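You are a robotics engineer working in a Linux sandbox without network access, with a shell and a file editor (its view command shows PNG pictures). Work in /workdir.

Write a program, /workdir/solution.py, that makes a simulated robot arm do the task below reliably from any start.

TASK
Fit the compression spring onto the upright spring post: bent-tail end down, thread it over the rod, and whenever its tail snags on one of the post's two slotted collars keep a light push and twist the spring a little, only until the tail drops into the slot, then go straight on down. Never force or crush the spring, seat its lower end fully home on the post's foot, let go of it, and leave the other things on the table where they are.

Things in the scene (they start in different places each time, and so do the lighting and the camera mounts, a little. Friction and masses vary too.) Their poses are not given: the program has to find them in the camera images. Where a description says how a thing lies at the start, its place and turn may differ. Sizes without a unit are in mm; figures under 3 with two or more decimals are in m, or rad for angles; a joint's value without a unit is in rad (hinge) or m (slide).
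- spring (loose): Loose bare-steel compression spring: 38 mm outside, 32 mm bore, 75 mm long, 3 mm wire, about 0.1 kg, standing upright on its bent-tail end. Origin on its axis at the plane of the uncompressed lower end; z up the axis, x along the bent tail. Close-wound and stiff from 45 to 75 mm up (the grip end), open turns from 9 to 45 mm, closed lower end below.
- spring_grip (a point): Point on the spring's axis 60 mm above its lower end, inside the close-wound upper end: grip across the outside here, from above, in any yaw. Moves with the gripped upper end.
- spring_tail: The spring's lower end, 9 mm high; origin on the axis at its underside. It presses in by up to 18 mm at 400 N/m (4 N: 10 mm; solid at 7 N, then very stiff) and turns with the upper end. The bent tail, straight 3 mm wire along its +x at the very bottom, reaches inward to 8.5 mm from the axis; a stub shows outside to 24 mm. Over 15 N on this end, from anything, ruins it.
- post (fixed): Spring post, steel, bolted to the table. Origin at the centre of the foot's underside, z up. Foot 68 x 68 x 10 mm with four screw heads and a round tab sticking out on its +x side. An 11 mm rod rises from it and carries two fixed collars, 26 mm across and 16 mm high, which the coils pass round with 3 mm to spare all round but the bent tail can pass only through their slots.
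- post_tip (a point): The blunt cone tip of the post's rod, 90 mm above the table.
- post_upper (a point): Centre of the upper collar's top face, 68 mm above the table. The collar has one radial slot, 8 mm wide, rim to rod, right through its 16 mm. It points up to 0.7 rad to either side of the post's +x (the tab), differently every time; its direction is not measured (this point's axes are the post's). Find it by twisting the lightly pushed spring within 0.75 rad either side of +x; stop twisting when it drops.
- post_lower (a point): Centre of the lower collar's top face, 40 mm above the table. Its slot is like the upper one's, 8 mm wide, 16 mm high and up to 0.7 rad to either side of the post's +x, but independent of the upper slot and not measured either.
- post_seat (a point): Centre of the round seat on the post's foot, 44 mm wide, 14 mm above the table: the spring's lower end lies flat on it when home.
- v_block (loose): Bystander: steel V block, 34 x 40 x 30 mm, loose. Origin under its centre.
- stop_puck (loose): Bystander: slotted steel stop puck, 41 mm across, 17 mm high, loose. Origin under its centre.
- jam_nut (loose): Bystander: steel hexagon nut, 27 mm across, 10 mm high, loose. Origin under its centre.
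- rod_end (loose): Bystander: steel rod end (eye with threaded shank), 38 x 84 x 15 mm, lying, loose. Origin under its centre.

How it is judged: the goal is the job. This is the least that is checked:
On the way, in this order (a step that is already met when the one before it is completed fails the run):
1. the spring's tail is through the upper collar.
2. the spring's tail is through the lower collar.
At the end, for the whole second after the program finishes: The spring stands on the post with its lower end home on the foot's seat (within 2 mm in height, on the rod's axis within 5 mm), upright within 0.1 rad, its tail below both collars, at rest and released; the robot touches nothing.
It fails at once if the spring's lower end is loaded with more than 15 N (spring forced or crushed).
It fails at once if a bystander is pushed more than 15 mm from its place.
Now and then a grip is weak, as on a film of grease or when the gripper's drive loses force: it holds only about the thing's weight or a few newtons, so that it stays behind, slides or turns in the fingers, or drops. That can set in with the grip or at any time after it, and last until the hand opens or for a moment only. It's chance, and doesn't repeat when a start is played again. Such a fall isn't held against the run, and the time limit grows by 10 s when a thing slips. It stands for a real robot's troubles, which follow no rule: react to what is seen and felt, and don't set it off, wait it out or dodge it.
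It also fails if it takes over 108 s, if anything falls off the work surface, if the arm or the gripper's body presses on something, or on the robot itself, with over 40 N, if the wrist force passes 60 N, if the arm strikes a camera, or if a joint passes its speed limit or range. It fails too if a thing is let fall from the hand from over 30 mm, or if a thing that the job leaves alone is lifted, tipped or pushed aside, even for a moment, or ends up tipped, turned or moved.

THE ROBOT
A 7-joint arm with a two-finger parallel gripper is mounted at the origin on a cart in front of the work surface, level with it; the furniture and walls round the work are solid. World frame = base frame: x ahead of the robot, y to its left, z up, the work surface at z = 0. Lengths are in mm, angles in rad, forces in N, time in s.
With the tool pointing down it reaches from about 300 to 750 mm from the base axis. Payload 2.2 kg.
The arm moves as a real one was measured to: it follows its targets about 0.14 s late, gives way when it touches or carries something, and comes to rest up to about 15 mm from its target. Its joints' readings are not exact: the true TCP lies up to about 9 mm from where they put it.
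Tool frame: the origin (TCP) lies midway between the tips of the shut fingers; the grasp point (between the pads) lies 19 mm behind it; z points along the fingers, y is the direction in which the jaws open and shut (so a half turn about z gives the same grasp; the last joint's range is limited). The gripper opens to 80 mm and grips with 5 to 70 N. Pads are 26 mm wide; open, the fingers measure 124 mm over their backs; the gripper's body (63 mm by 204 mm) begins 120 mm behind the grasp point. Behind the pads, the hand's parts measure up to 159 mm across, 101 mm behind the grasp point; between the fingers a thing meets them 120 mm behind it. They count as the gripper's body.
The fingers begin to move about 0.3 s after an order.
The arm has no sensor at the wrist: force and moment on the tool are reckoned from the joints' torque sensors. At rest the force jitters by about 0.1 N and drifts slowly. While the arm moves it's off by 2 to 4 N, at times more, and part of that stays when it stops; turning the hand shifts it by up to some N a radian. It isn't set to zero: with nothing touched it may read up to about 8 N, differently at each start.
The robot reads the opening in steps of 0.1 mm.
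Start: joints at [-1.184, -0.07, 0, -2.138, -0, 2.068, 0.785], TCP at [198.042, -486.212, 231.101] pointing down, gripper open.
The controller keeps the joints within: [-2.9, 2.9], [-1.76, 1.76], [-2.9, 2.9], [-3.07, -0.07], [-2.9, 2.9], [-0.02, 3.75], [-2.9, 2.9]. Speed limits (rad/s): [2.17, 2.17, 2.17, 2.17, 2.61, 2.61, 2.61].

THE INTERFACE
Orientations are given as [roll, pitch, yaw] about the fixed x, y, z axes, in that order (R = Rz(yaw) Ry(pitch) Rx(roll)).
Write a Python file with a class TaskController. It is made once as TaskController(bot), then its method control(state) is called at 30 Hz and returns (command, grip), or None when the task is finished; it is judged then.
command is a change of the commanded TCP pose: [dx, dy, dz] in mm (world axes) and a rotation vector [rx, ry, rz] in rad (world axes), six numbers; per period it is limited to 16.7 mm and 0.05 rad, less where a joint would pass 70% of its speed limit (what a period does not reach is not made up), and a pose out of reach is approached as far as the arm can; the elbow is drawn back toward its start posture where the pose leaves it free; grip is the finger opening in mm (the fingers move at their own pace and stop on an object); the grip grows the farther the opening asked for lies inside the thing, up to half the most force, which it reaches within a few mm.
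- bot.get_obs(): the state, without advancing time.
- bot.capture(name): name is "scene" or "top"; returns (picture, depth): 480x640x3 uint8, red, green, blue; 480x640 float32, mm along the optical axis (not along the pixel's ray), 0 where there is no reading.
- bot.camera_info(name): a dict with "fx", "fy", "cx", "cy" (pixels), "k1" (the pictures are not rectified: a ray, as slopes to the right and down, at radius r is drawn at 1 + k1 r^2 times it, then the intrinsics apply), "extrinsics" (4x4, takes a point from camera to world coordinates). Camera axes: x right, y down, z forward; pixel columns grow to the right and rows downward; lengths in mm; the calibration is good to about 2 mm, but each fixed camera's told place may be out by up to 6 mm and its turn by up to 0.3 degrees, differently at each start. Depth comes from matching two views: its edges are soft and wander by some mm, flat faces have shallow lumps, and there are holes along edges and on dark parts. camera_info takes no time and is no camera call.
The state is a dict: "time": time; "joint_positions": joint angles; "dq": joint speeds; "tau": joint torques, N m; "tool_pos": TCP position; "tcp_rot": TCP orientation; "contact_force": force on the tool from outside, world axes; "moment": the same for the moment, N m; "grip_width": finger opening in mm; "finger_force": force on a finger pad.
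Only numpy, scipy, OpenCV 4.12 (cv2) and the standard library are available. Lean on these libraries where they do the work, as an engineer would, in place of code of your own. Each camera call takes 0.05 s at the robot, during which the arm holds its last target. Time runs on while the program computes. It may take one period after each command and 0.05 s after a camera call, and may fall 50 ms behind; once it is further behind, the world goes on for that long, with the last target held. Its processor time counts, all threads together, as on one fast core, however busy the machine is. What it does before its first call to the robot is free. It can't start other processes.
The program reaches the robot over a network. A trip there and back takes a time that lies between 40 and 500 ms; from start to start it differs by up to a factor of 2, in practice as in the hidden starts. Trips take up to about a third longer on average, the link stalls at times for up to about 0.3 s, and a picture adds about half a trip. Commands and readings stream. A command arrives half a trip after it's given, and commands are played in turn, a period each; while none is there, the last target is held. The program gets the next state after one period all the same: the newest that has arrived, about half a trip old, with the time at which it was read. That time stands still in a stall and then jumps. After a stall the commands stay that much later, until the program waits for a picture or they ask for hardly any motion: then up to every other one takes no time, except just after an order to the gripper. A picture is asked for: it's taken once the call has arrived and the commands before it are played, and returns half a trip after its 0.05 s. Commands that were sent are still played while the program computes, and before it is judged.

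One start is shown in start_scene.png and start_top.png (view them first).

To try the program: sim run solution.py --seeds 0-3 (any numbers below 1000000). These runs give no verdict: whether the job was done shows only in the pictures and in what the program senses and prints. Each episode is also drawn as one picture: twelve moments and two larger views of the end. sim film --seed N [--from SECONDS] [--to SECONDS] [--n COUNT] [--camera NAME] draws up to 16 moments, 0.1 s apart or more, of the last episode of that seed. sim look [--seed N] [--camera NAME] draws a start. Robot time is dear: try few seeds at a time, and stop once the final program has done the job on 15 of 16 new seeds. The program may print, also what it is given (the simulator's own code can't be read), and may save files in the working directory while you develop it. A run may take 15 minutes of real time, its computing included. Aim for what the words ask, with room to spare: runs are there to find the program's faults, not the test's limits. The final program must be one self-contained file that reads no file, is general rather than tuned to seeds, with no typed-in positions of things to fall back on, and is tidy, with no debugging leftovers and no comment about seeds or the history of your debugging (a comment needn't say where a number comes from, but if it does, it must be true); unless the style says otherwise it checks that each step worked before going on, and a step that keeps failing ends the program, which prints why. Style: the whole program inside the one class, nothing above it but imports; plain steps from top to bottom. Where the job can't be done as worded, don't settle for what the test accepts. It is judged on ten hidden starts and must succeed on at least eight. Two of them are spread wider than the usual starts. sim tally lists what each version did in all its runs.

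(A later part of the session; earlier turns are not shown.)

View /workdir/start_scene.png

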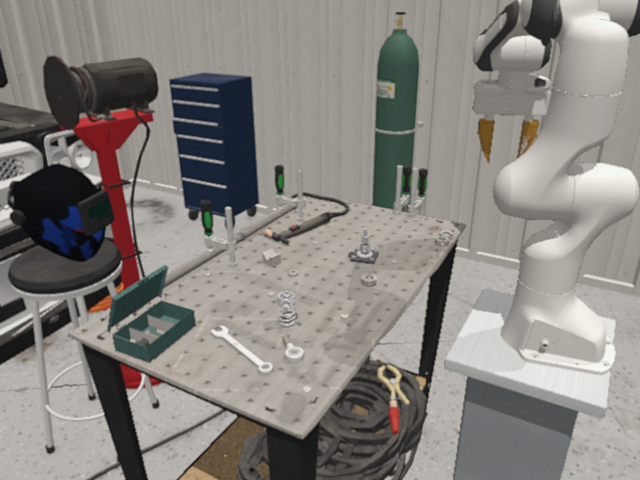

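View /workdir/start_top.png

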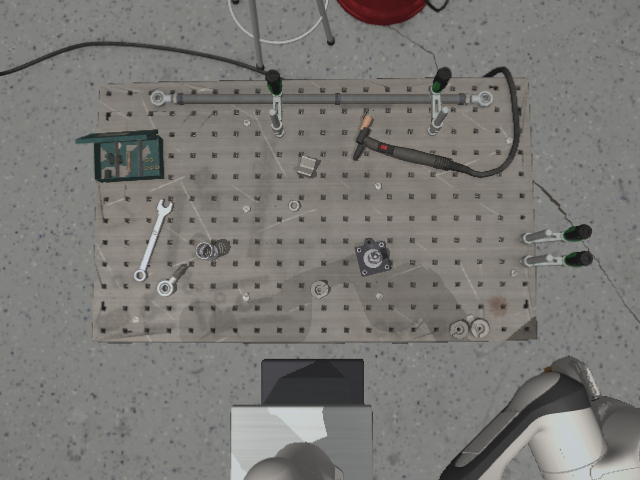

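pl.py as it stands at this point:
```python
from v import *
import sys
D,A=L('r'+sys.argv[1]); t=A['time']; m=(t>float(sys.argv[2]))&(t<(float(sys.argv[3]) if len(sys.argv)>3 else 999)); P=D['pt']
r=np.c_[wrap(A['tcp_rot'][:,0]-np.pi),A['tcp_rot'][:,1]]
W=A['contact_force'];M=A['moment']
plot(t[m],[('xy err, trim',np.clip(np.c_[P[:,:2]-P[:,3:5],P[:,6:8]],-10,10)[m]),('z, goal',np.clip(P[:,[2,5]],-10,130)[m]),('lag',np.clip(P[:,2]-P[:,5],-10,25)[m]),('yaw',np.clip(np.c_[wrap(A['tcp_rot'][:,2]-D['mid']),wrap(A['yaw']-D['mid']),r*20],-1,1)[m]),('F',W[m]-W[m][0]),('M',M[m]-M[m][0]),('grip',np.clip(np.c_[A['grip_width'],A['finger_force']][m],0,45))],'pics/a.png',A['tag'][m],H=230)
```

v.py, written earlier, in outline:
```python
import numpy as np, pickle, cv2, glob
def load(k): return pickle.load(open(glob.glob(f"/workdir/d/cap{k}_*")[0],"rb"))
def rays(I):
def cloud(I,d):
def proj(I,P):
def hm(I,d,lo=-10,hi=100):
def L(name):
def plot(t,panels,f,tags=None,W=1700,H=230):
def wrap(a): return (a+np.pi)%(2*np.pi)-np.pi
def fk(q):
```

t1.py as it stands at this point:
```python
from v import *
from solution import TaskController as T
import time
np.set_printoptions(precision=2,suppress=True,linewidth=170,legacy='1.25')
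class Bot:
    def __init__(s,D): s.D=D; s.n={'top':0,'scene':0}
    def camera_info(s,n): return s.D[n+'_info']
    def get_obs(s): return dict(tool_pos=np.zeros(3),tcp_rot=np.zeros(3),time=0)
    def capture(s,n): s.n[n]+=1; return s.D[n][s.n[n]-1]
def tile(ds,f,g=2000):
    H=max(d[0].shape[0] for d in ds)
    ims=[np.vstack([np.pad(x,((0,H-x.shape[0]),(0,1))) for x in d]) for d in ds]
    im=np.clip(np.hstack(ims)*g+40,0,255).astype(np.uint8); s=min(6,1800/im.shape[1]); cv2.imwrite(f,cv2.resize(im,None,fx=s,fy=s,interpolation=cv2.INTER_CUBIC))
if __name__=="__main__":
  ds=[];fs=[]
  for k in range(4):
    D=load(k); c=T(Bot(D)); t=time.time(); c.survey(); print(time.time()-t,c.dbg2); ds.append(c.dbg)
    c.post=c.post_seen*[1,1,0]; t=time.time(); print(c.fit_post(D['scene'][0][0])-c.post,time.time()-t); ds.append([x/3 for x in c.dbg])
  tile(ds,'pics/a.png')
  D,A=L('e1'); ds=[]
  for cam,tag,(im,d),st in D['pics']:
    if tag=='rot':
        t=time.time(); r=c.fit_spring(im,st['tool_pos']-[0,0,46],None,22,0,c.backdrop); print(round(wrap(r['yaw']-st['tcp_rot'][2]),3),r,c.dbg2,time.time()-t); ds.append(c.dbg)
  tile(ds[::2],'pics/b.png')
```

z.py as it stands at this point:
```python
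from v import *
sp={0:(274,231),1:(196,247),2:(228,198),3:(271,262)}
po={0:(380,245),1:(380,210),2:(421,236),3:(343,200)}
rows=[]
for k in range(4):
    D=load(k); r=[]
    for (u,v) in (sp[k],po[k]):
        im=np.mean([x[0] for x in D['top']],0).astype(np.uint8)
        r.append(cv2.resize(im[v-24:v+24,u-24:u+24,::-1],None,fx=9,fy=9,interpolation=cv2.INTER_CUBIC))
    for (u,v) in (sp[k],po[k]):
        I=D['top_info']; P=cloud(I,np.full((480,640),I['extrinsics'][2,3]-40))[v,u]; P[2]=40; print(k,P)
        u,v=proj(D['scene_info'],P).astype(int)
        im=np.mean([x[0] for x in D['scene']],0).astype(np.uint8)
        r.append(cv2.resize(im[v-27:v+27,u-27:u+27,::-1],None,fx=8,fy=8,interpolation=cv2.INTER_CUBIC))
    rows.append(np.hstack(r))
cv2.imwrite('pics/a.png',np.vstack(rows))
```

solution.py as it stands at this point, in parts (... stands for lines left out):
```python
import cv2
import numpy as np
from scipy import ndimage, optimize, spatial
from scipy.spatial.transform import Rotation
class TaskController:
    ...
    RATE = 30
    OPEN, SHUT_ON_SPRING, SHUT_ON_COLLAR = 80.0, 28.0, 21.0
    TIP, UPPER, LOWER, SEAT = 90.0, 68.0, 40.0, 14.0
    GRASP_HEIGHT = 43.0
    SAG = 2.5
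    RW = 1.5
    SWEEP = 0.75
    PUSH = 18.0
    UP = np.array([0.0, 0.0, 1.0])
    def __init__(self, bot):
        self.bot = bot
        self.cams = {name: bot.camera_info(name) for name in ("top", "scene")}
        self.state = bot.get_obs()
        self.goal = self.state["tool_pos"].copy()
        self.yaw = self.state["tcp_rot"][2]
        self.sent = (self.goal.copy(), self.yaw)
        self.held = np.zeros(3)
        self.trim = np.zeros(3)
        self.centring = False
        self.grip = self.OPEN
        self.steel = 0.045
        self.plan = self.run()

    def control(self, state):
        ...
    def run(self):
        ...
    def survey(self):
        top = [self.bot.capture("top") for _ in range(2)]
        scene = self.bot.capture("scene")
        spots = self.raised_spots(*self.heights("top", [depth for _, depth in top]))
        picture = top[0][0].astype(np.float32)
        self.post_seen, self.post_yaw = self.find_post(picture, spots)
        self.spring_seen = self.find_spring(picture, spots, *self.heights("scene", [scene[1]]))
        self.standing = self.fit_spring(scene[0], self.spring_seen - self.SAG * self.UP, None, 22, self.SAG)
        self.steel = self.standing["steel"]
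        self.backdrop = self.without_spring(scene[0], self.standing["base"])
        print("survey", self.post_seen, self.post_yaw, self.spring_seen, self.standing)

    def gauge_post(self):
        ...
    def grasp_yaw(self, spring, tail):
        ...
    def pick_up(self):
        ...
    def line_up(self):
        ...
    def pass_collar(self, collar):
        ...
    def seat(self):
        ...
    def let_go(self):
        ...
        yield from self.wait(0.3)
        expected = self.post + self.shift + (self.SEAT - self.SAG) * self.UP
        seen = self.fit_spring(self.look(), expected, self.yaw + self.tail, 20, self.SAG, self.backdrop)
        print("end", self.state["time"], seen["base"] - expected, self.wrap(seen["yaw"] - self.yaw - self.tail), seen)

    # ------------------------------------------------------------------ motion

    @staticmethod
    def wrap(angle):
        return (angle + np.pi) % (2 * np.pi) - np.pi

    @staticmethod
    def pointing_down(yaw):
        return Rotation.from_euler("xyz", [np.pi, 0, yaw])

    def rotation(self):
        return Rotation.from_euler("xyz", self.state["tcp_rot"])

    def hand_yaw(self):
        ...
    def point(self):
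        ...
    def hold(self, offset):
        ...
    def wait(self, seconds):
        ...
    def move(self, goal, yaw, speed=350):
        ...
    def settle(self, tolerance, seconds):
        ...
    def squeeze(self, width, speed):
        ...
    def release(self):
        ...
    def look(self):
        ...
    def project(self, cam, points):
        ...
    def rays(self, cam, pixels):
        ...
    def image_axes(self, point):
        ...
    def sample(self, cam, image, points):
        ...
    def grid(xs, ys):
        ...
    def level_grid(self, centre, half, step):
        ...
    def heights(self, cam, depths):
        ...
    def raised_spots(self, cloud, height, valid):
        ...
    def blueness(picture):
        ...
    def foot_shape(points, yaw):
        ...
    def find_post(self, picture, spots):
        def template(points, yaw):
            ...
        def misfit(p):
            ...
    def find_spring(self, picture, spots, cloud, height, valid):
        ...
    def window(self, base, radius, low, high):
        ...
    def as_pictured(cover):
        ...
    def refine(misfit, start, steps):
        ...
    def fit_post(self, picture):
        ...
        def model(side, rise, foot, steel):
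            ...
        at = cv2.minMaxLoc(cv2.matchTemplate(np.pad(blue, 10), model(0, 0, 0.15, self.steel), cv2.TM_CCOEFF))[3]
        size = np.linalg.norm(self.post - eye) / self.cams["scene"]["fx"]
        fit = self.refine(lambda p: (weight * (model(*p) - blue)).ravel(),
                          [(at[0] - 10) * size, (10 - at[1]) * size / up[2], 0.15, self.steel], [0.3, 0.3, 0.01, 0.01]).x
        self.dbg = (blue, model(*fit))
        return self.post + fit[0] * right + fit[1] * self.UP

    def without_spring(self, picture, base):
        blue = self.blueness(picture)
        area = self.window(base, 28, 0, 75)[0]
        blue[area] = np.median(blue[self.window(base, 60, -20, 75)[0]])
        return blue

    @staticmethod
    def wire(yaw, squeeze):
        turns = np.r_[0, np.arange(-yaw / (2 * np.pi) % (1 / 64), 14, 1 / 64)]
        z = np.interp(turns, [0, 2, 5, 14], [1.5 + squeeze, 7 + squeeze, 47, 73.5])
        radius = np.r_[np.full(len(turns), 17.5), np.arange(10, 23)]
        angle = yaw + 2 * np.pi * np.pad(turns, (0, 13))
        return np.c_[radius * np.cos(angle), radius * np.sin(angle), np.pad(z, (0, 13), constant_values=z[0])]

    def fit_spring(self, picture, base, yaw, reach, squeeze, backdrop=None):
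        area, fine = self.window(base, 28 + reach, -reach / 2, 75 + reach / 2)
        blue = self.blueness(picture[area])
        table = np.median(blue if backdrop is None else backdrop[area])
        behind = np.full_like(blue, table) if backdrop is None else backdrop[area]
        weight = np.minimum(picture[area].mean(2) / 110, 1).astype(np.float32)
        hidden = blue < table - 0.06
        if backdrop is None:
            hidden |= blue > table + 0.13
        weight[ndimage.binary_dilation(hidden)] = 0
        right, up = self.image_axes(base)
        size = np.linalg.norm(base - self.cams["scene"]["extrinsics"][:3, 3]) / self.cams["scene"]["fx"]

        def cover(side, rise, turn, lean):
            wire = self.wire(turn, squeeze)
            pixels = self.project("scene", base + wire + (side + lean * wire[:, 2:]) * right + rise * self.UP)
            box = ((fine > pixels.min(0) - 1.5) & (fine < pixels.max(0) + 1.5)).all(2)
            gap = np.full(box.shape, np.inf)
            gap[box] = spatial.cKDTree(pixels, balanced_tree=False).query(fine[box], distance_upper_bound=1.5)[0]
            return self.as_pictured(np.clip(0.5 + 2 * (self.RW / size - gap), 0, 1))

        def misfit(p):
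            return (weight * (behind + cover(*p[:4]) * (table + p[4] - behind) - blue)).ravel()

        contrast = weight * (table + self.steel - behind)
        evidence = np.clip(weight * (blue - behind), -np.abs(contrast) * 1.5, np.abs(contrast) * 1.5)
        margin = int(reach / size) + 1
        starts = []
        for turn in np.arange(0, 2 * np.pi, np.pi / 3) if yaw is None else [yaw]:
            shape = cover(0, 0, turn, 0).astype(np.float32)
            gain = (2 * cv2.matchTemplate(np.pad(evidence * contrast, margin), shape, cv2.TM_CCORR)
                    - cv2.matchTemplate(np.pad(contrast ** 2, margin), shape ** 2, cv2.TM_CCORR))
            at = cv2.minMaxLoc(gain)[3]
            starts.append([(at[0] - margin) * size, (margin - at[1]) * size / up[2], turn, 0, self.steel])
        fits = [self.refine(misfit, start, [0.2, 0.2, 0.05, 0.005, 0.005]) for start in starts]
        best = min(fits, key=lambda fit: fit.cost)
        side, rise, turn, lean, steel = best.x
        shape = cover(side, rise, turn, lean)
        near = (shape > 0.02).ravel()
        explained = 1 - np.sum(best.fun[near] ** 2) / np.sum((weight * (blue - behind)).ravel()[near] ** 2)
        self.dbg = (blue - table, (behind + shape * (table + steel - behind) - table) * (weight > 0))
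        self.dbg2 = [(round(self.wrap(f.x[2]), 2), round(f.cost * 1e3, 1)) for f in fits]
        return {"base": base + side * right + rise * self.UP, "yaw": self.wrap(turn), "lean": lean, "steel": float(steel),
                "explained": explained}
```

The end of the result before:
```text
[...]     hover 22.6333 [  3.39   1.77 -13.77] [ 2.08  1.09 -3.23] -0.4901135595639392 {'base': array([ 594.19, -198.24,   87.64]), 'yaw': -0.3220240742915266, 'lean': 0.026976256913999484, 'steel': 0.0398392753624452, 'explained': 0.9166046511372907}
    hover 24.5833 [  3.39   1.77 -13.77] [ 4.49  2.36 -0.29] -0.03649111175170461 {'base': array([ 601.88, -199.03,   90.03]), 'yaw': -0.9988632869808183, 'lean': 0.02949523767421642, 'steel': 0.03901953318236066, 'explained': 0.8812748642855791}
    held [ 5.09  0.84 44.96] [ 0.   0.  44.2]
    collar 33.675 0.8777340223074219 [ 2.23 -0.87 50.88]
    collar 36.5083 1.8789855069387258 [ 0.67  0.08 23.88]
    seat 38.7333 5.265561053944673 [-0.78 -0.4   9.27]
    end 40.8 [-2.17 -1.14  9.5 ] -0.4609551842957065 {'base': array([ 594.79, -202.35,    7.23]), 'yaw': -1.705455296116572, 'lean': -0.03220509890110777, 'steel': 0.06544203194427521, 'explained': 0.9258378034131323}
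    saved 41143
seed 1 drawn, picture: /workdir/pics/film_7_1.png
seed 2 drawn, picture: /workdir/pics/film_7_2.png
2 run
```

```bash
cd /workdir; python3 pl.py 41143 21; cp pics/a.png pics/b.png; python3 pl.py 42516 21
cat > pv.py <<'E'
from v import *
import sys
rows=[]
for k in sys.argv[1:]:
    D,A=L('r'+k); I=D['cams']['scene']; a=[];b=[]
    for cam,tag,(im,d),st,x in D['pics'][3:]:
        if cam!='scene': continue
        c=D['post']+[0,0,75] if np.hypot(*(st['tool_pos']-D['post'])[:2])<60 else st['tool_pos']-[0,0,20]
        u,v=proj(I,c).astype(int); w=im[v-38:v+38,u-18:u+18]
        l=np.log(w.astype(np.float32)+2); x=l[...,2]-l[...,0]; x=x-np.median(x[-8:])
        a.append(cv2.resize(w[...,::-1],None,fx=5,fy=5,interpolation=cv2.INTER_CUBIC)); cv2.putText(a[-1],f"{tag} {st['time']:.0f}",(2,12),0,.45,(0,0,255))
        b.append(cv2.resize(cv2.cvtColor(np.clip(50+x*1300,0,255).astype(np.uint8),cv2.COLOR_GRAY2BGR),None,fx=5,fy=5,interpolation=cv2.INTER_CUBIC))
    rows+= [np.hstack(a),np.hstack(b)]
W=max(r.shape[1] for r in rows)
cv2.imwrite('pics/c.png',np.vstack([np.pad(r,((0,0),(0,W-r.shape[1]),(0,0))) for r in rows]))
E
python3 pv.py 42516 41143
```

View /workdir/pics/a.png

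View /workdir/pics/b.png

View /workdir/pics/c.png

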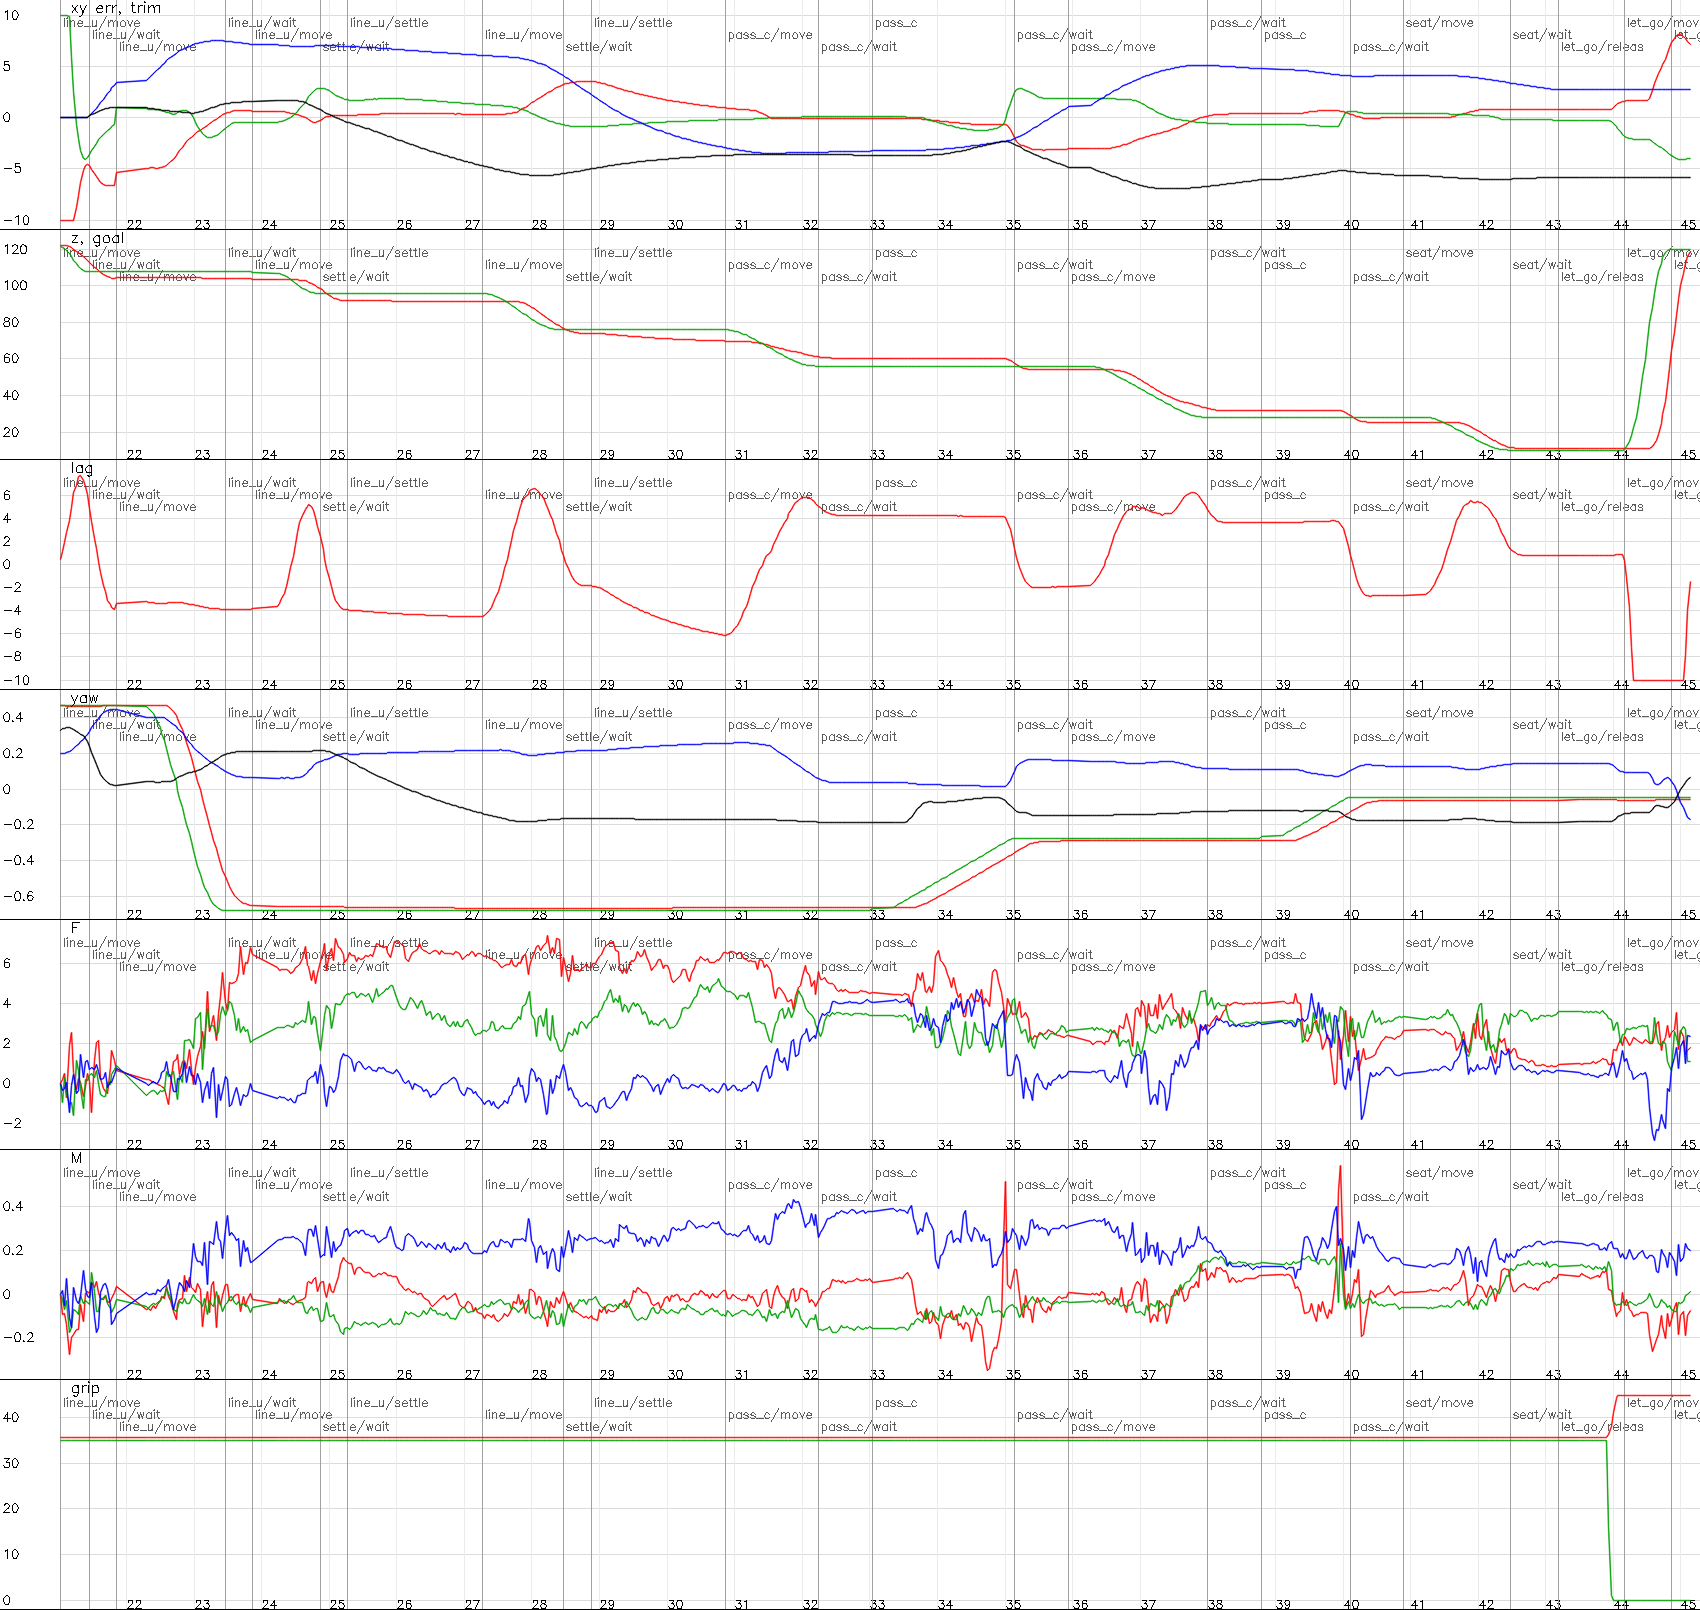

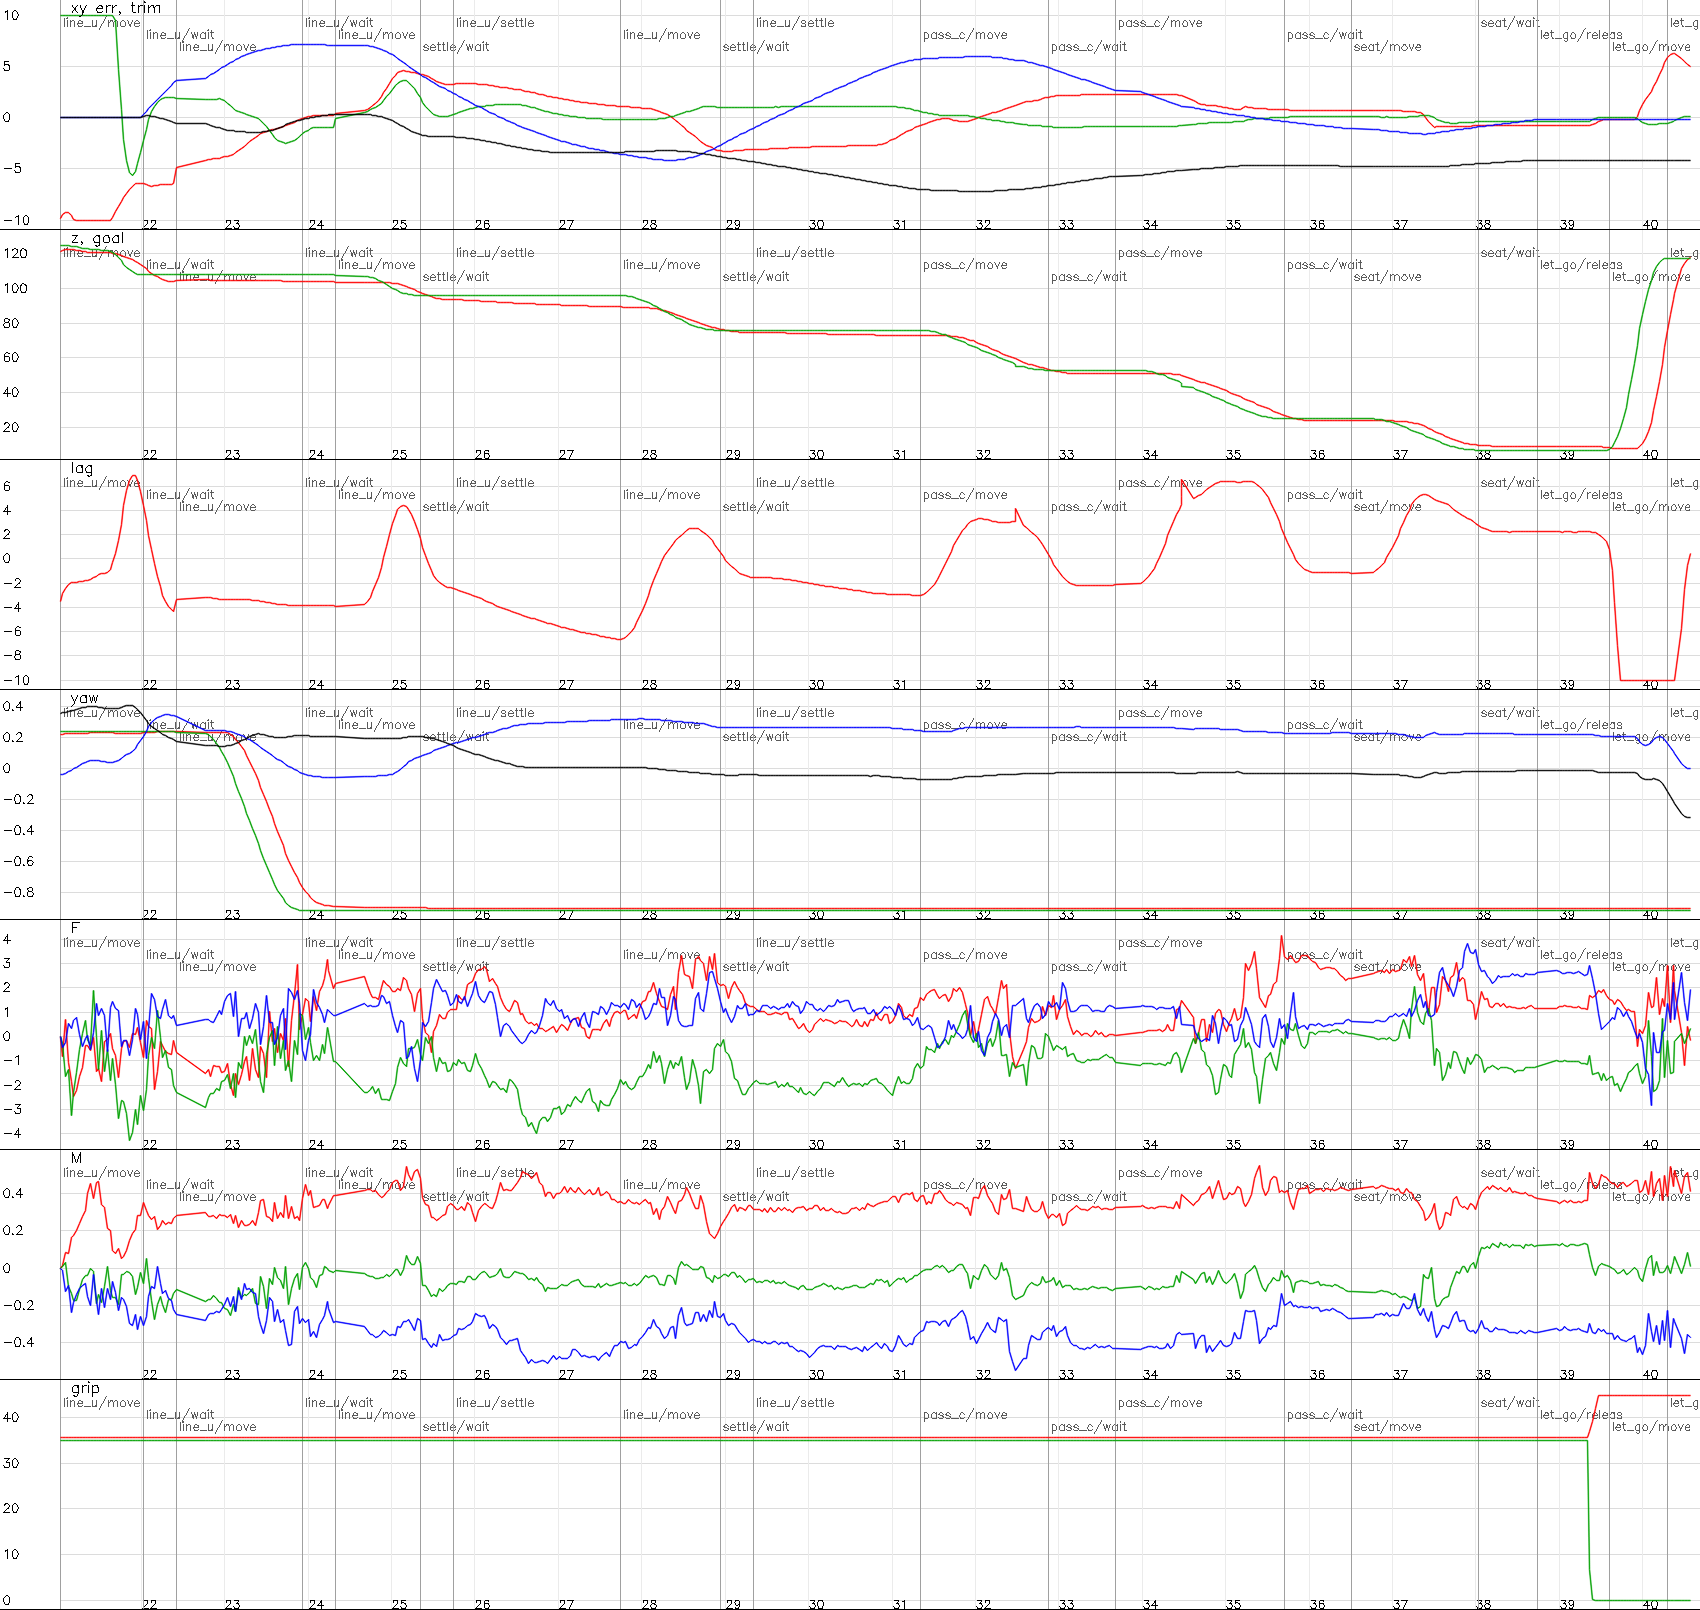

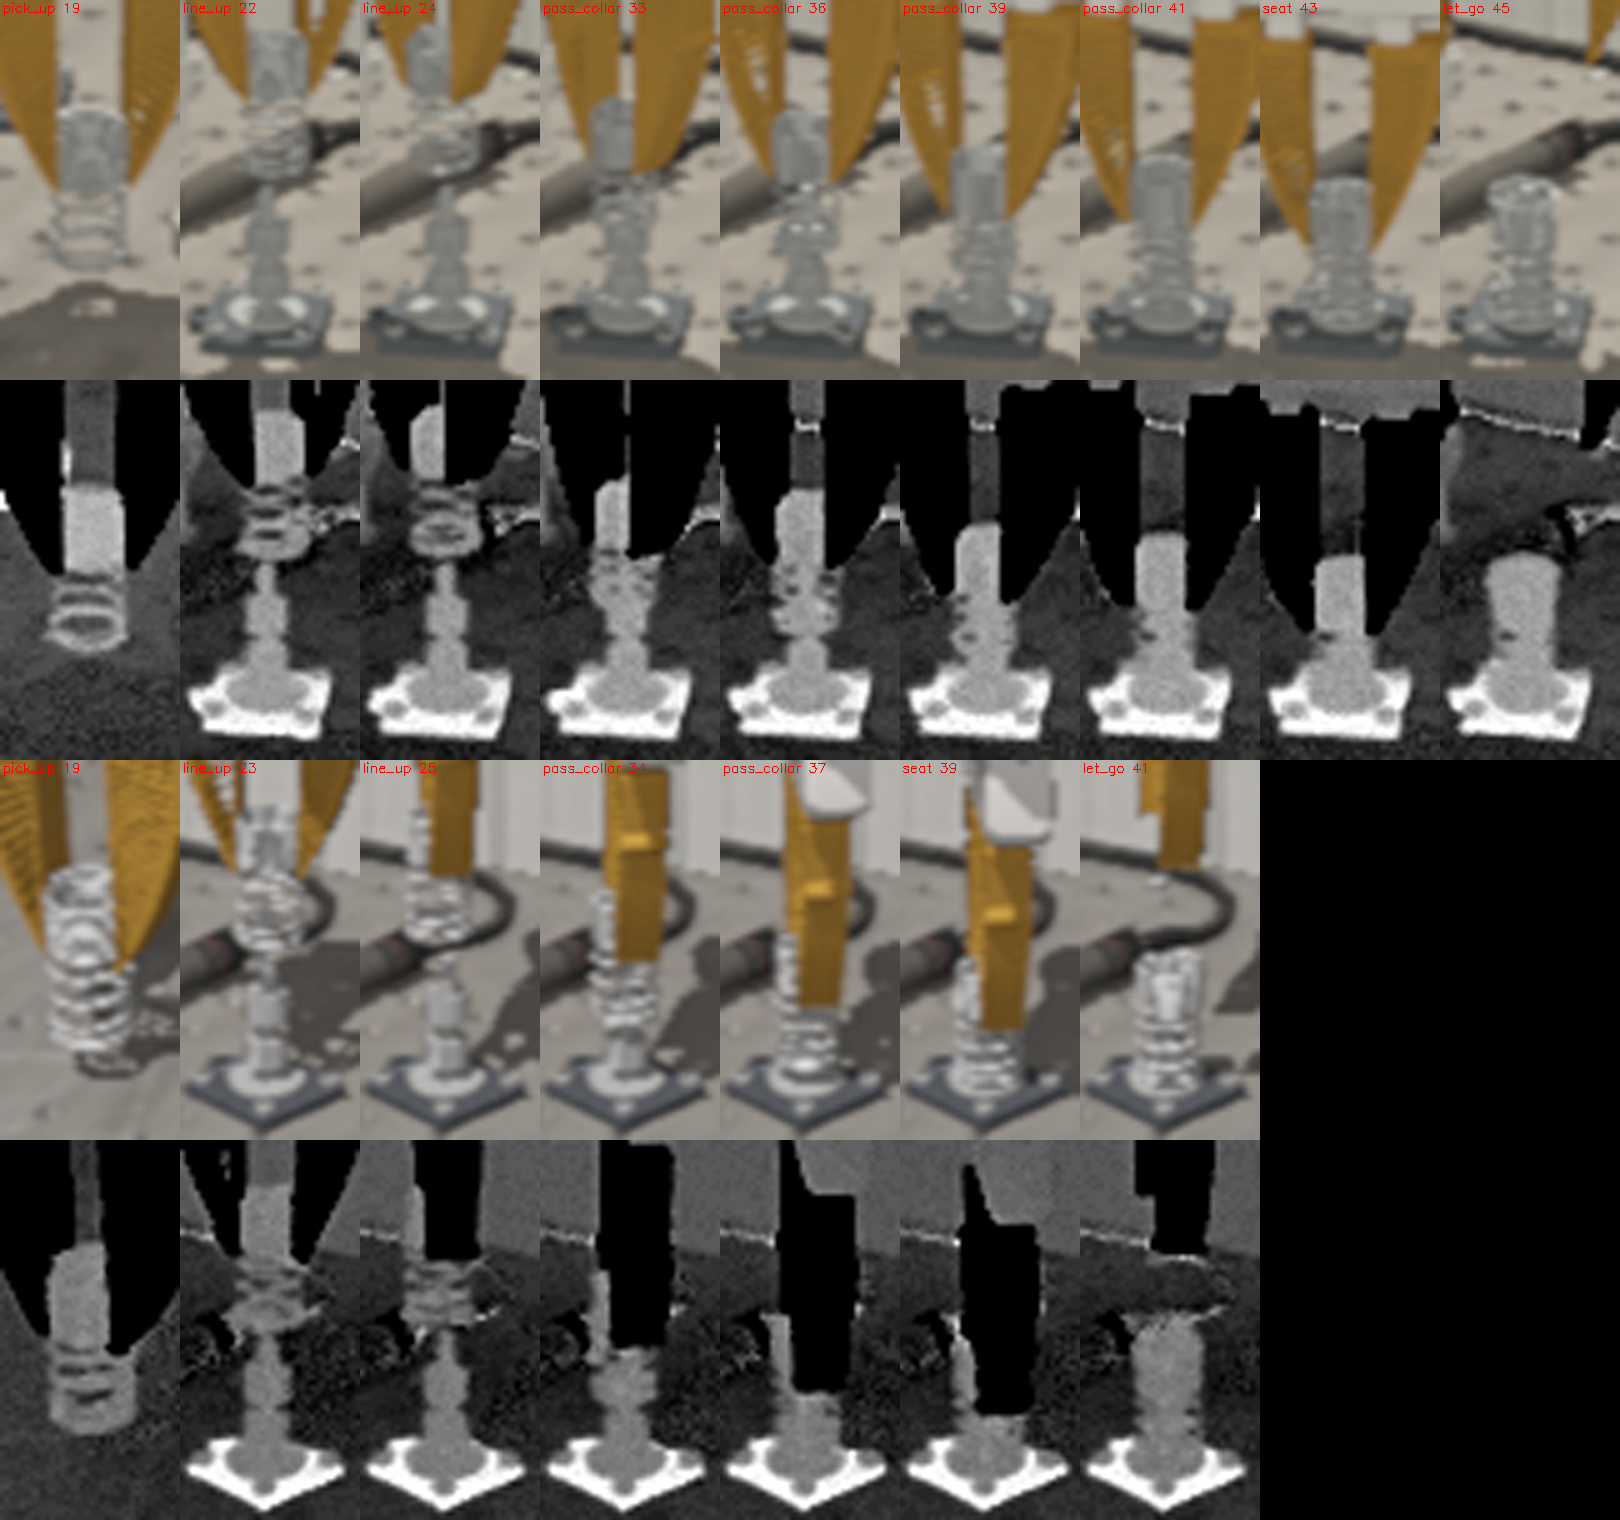

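```bash
cd /workdir; python3 - <<'E'
s=open('solution.py').read()
a=s.index("    def without_spring");b=s.index("    @staticmethod\n    def wire")
s=s[:a]+'''    def without_spring(self, picture, base):
        picture = picture.copy()
        picture[self.window(base, 28, 0, 75)[0]] = np.median(picture[self.window(base, 60, -20, 75)[0]], axis=(0, 1))
        return picture

'''+s[b:]
a=s.index("    def fit_spring")
s=s[:a]+'''    def fit_spring(self, picture, base, yaws, reach, squeeze=0.0):
        area, fine = self.window(base, 28 + reach[0], -reach[1], 75 + reach[1])
        blue, gray = self.blueness(picture[area]), picture[area].mean(2)
        behind, behind_gray = self.blueness(self.backdrop[area]), self.backdrop[area].mean(2) + 1
        weight = np.minimum(gray / 130, 1)
        weight[ndimage.binary_dilation((blue < self.table - 0.06) & (blue < behind - 0.03))] = 0
        weight[(blue > self.table + 0.14) & (blue > behind + 0.05)] = 0
        right, up = self.image_axes(base)
        size = np.linalg.norm(base - self.cams["scene"]["extrinsics"][:3, 3]) / self.cams["scene"]["fx"]

        def cover(side, rise, turn, lean):
            wire = self.wire(turn, squeeze)
            pixels = self.project("scene", base + wire + (side + lean * wire[:, 2:]) * right + rise * self.UP)
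            box = ((fine > pixels.min(0) - 1.5) & (fine < pixels.max(0) + 1.5)).all(2)
            gap = np.full(box.shape, np.inf)
            gap[box] = spatial.cKDTree(pixels, balanced_tree=False).query(fine[box], distance_upper_bound=1.5)[0]
            return self.as_pictured(np.clip(0.5 + 2 * (self.RW / size - gap), 0, 1))

        def model(side, rise, turn, lean, steel, shine):
            shape = cover(side, rise, turn, lean)
            share = shape / (shape + (1 - shape) * behind_gray / (130 * np.exp(shine)))
            return behind + share * (self.table + steel - behind)

        def misfit(p):
            return np.r_[(weight * (model(*p) - blue)).ravel(), 0.2 * p[3], 2 * (p[4] - self.steel), 0.03 * p[5]]

        contrast = weight * np.clip(self.table + self.steel - behind, -0.1, 0.1)
        evidence = np.clip(weight * (blue - behind), -1.5 * abs(contrast), 1.5 * abs(contrast))
        cols, rows = (np.array(reach) / size).astype(int) + 1
        overlap, energy = (np.pad(image, ((rows, rows), (cols, cols))).astype(np.float32)
                           for image in (evidence * contrast, contrast ** 2))
        fits = []
        for turn in yaws:
            shape = cover(0, 0, turn, 0).astype(np.float32)
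            gain = 2 * cv2.matchTemplate(overlap, shape, cv2.TM_CCORR) - cv2.matchTemplate(energy, shape ** 2, cv2.TM_CCORR)
            col, row = cv2.minMaxLoc(gain)[3]
            start = [(col - cols) * size, (rows - row) * size / up[2], turn, 0, self.steel, 0]
            fits.append(self.refine(misfit, start, [0.2, 0.2, 0.05, 0.005, 0.005, 0.1]))
        best = min(fits, key=lambda fit: fit.cost)
        side, rise, turn, lean, steel, shine = best.x
        pictured = model(*best.x)
        expected, found = weight * (pictured - behind), weight * (blue - behind)
        inside = cover(side, rise, turn, lean) > 0.02
        match = np.sum(expected * found) / (max(np.sum(expected ** 2), np.sum(found[inside] ** 2)) + 1e-6)
        self.dbg = ((blue - self.table) * (weight > 0), (pictured - self.table) * (weight > 0))
        self.dbg2 = [(round(self.wrap(f.x[2]), 2), round(f.cost * 1e3, 1)) for f in fits]
        return {"base": base + side * right + rise * self.UP, "yaw": self.wrap(turn), "lean": lean, "steel": steel,
                "match": match, "shine": shine}
'''
a=s.index("        self.standing = self.fit_spring(scene");b=s.index('        print("survey"')
s=s[:a]+'''        table = np.median(scene[0][self.window(self.spring_seen, 60, -20, 75)[0]], axis=(0, 1))
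        self.table = self.blueness(table)
        self.backdrop = np.full(scene[0].shape, table, np.float32)
        self.standing = self.fit_spring(scene[0], self.spring_seen - self.SAG * self.UP, self.ANY_YAW, (22, 22), self.SAG)
        self.steel = self.standing["steel"]
        self.backdrop = self.without_spring(scene[0], self.standing["base"])
'''+s[b:]
s=s.replace("    RW = 1.5\n","    RW = 1.5\n    ANY_YAW = np.arange(6) * np.pi / 3\n").replace("self.steel = 0.045","self.steel = 0.06")
open('solution.py','w').write(s)
E
cat > t2.py <<'E'
from t1 import *
import sys
from scipy.spatial.transform import Rotation as Rot
def fmt(r): return " ".join(f"{k}={v:.3f}" for k,v in r.items() if k not in('base',))
ds=[]
for k in sys.argv[1:]:
    D,A=L('r'+k); P=D['pics']
    c=T(Bot({'top_info':D['cams']['top'],'scene_info':D['cams']['scene'],'top':[p[2] for p in P[:2]],'scene':[P[2][2]]})); c.survey(); c.post=D['post']; print(c.dbg2)
    X=P[-1][4]; 
    for cam,tag,(im,d),st,x in P[3:]:
        if tag=='pick_up': continue
        b=st['tool_pos']+Rot.from_euler('xyz',st['tcp_rot']).apply(X['held'])+X['shift']; y=st['tcp_rot'][2]+P[3][4]['tail']
        if tag=='let_go': b=c.post+X['shift']+[0,0,11.5]
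        t=time.time(); r=c.fit_spring(im,b,[y],(15,35),2.5*(tag=='let_go')); ds.append(c.dbg)
        print(tag,round(st['time']),(b-X['shift'])[2].round(1),r['base']-b,round(wrap(r['yaw']-y),2),fmt(r),round(time.time()-t,2), c.fit_post(im)-c.post if tag=='line_up' else '')
    r=c.fit_spring(P[3][2][0],c.post+[0,0,40],[0],(15,35)); print('none',fmt(r))
tile(ds[:len(ds)//2],'pics/a.png');tile(ds[len(ds)//2:],'pics/b.png')
E
OMP_NUM_THREADS=1 python3 t2.py 42516 41143
```

View /workdir/pics/b.png

```text
survey [ 606.55 -115.86   -2.45] 0.35530284941363877 [473.2   45.44  -2.08] {'base': array([477.19,  47.44,  -1.87]), 'yaw': 0.6647079333052881, 'lean': 0.011016430467741789, 'steel': 0.08155512969051182, 'match': 0.9719176239582061, 'shine': -0.0011500722658349186}
[(0.66, 259.9), (0.86, 261.1), (1.25, 263.8), (2.13, 279.2), (-0.7, 283.4), (0.65, 260.0)]
line_up 22 103.9 [ 0.48  0.26 -0.13] 0.02 yaw=0.877 lean=0.008 steel=0.086 match=0.974 shine=0.123 0.22 [ 5.06  2.76 -7.87]
line_up 24 103.3 [-0.07 -0.04  0.62] 0.07 yaw=-0.205 lean=0.009 steel=0.086 match=0.964 shine=0.069 0.17 [ 5.11  2.79 -8.22]
pass_collar 33 60.4 [0.54 0.3  6.54] 0.2 yaw=-0.080 lean=0.023 steel=0.081 match=0.906 shine=0.436 0.14 
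pass_collar 36 54.2 [0.86 0.47 0.51] -0.08 yaw=0.010 lean=-0.027 steel=0.085 match=0.957 shine=-0.035 0.18 
pass_collar 39 31.8 [1.05 0.58 3.07] -0.22 yaw=-0.125 lean=-0.023 steel=0.083 match=0.927 shine=-0.218 0.2 
pass_collar 41 25.5 [1.45 0.8  1.12] 0.33 yaw=0.649 lean=0.034 steel=0.081 match=0.944 shine=-0.079 0.16 
seat 43 10.9 [1.9  1.05 1.43] -0.01 yaw=0.317 lean=0.040 steel=0.080 match=0.910 shine=0.050 0.16 
let_go 45 11.5 [2.51 1.38 2.96] 1.22 yaw=1.542 lean=0.025 steel=0.079 match=0.970 shine=0.139 0.26 
none yaw=-0.089 lean=0.009 steel=0.040 match=0.995 shine=3.867
survey [ 597.59 -195.57    1.02] -0.33119777616304363 [525.59 220.48   1.94] {'base': array([522.71, 218.43, -13.29]), 'yaw': 0.0434147501508777, 'lean': 0.0031293673822889827, 'steel': 0.05919817566729414, 'match': 0.9813146893919675, 'shine': 1.291446515441902}
[(0.04, 101.0), (0.95, 107.2), (1.67, 112.1), (2.65, 123.5), (0.06, 101.0), (-0.01, 101.2)]
line_up 23 103.8 [-0.26 -0.14 -0.1 ] -0.23 yaw=-0.061 lean=0.021 steel=0.061 match=0.943 shine=0.610 0.14 [  3.39   1.77 -13.77]
line_up 25 103.3 [-0.27 -0.14 -0.13] -0.33 yaw=-1.288 lean=0.023 steel=0.058 match=0.904 shine=0.663 0.11 [  3.66   1.91 -13.9 ]
pass_collar 34 50.9 [0.09 0.05 1.18] 0.26 yaw=-0.714 lean=0.011 steel=0.061 match=0.885 shine=0.475 0.21 
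pass_collar 37 23.8 [-1.08 -0.57  0.75] 0.11 yaw=-0.856 lean=-0.015 steel=0.060 match=0.931 shine=0.321 0.11 
seat 39 9.3 [-1.07 -0.56  3.75] 1.0 yaw=0.030 lean=-0.015 steel=0.060 match=0.900 shine=0.850 0.13 
let_go 41 11.5 [-1.84 -0.97  9.74] -0.59 yaw=-1.562 lean=-0.025 steel=0.060 match=0.934 shine=0.442 0.12 
none yaw=-0.571 lean=-0.078 steel=0.051 match=0.108 shine=-3.463
```

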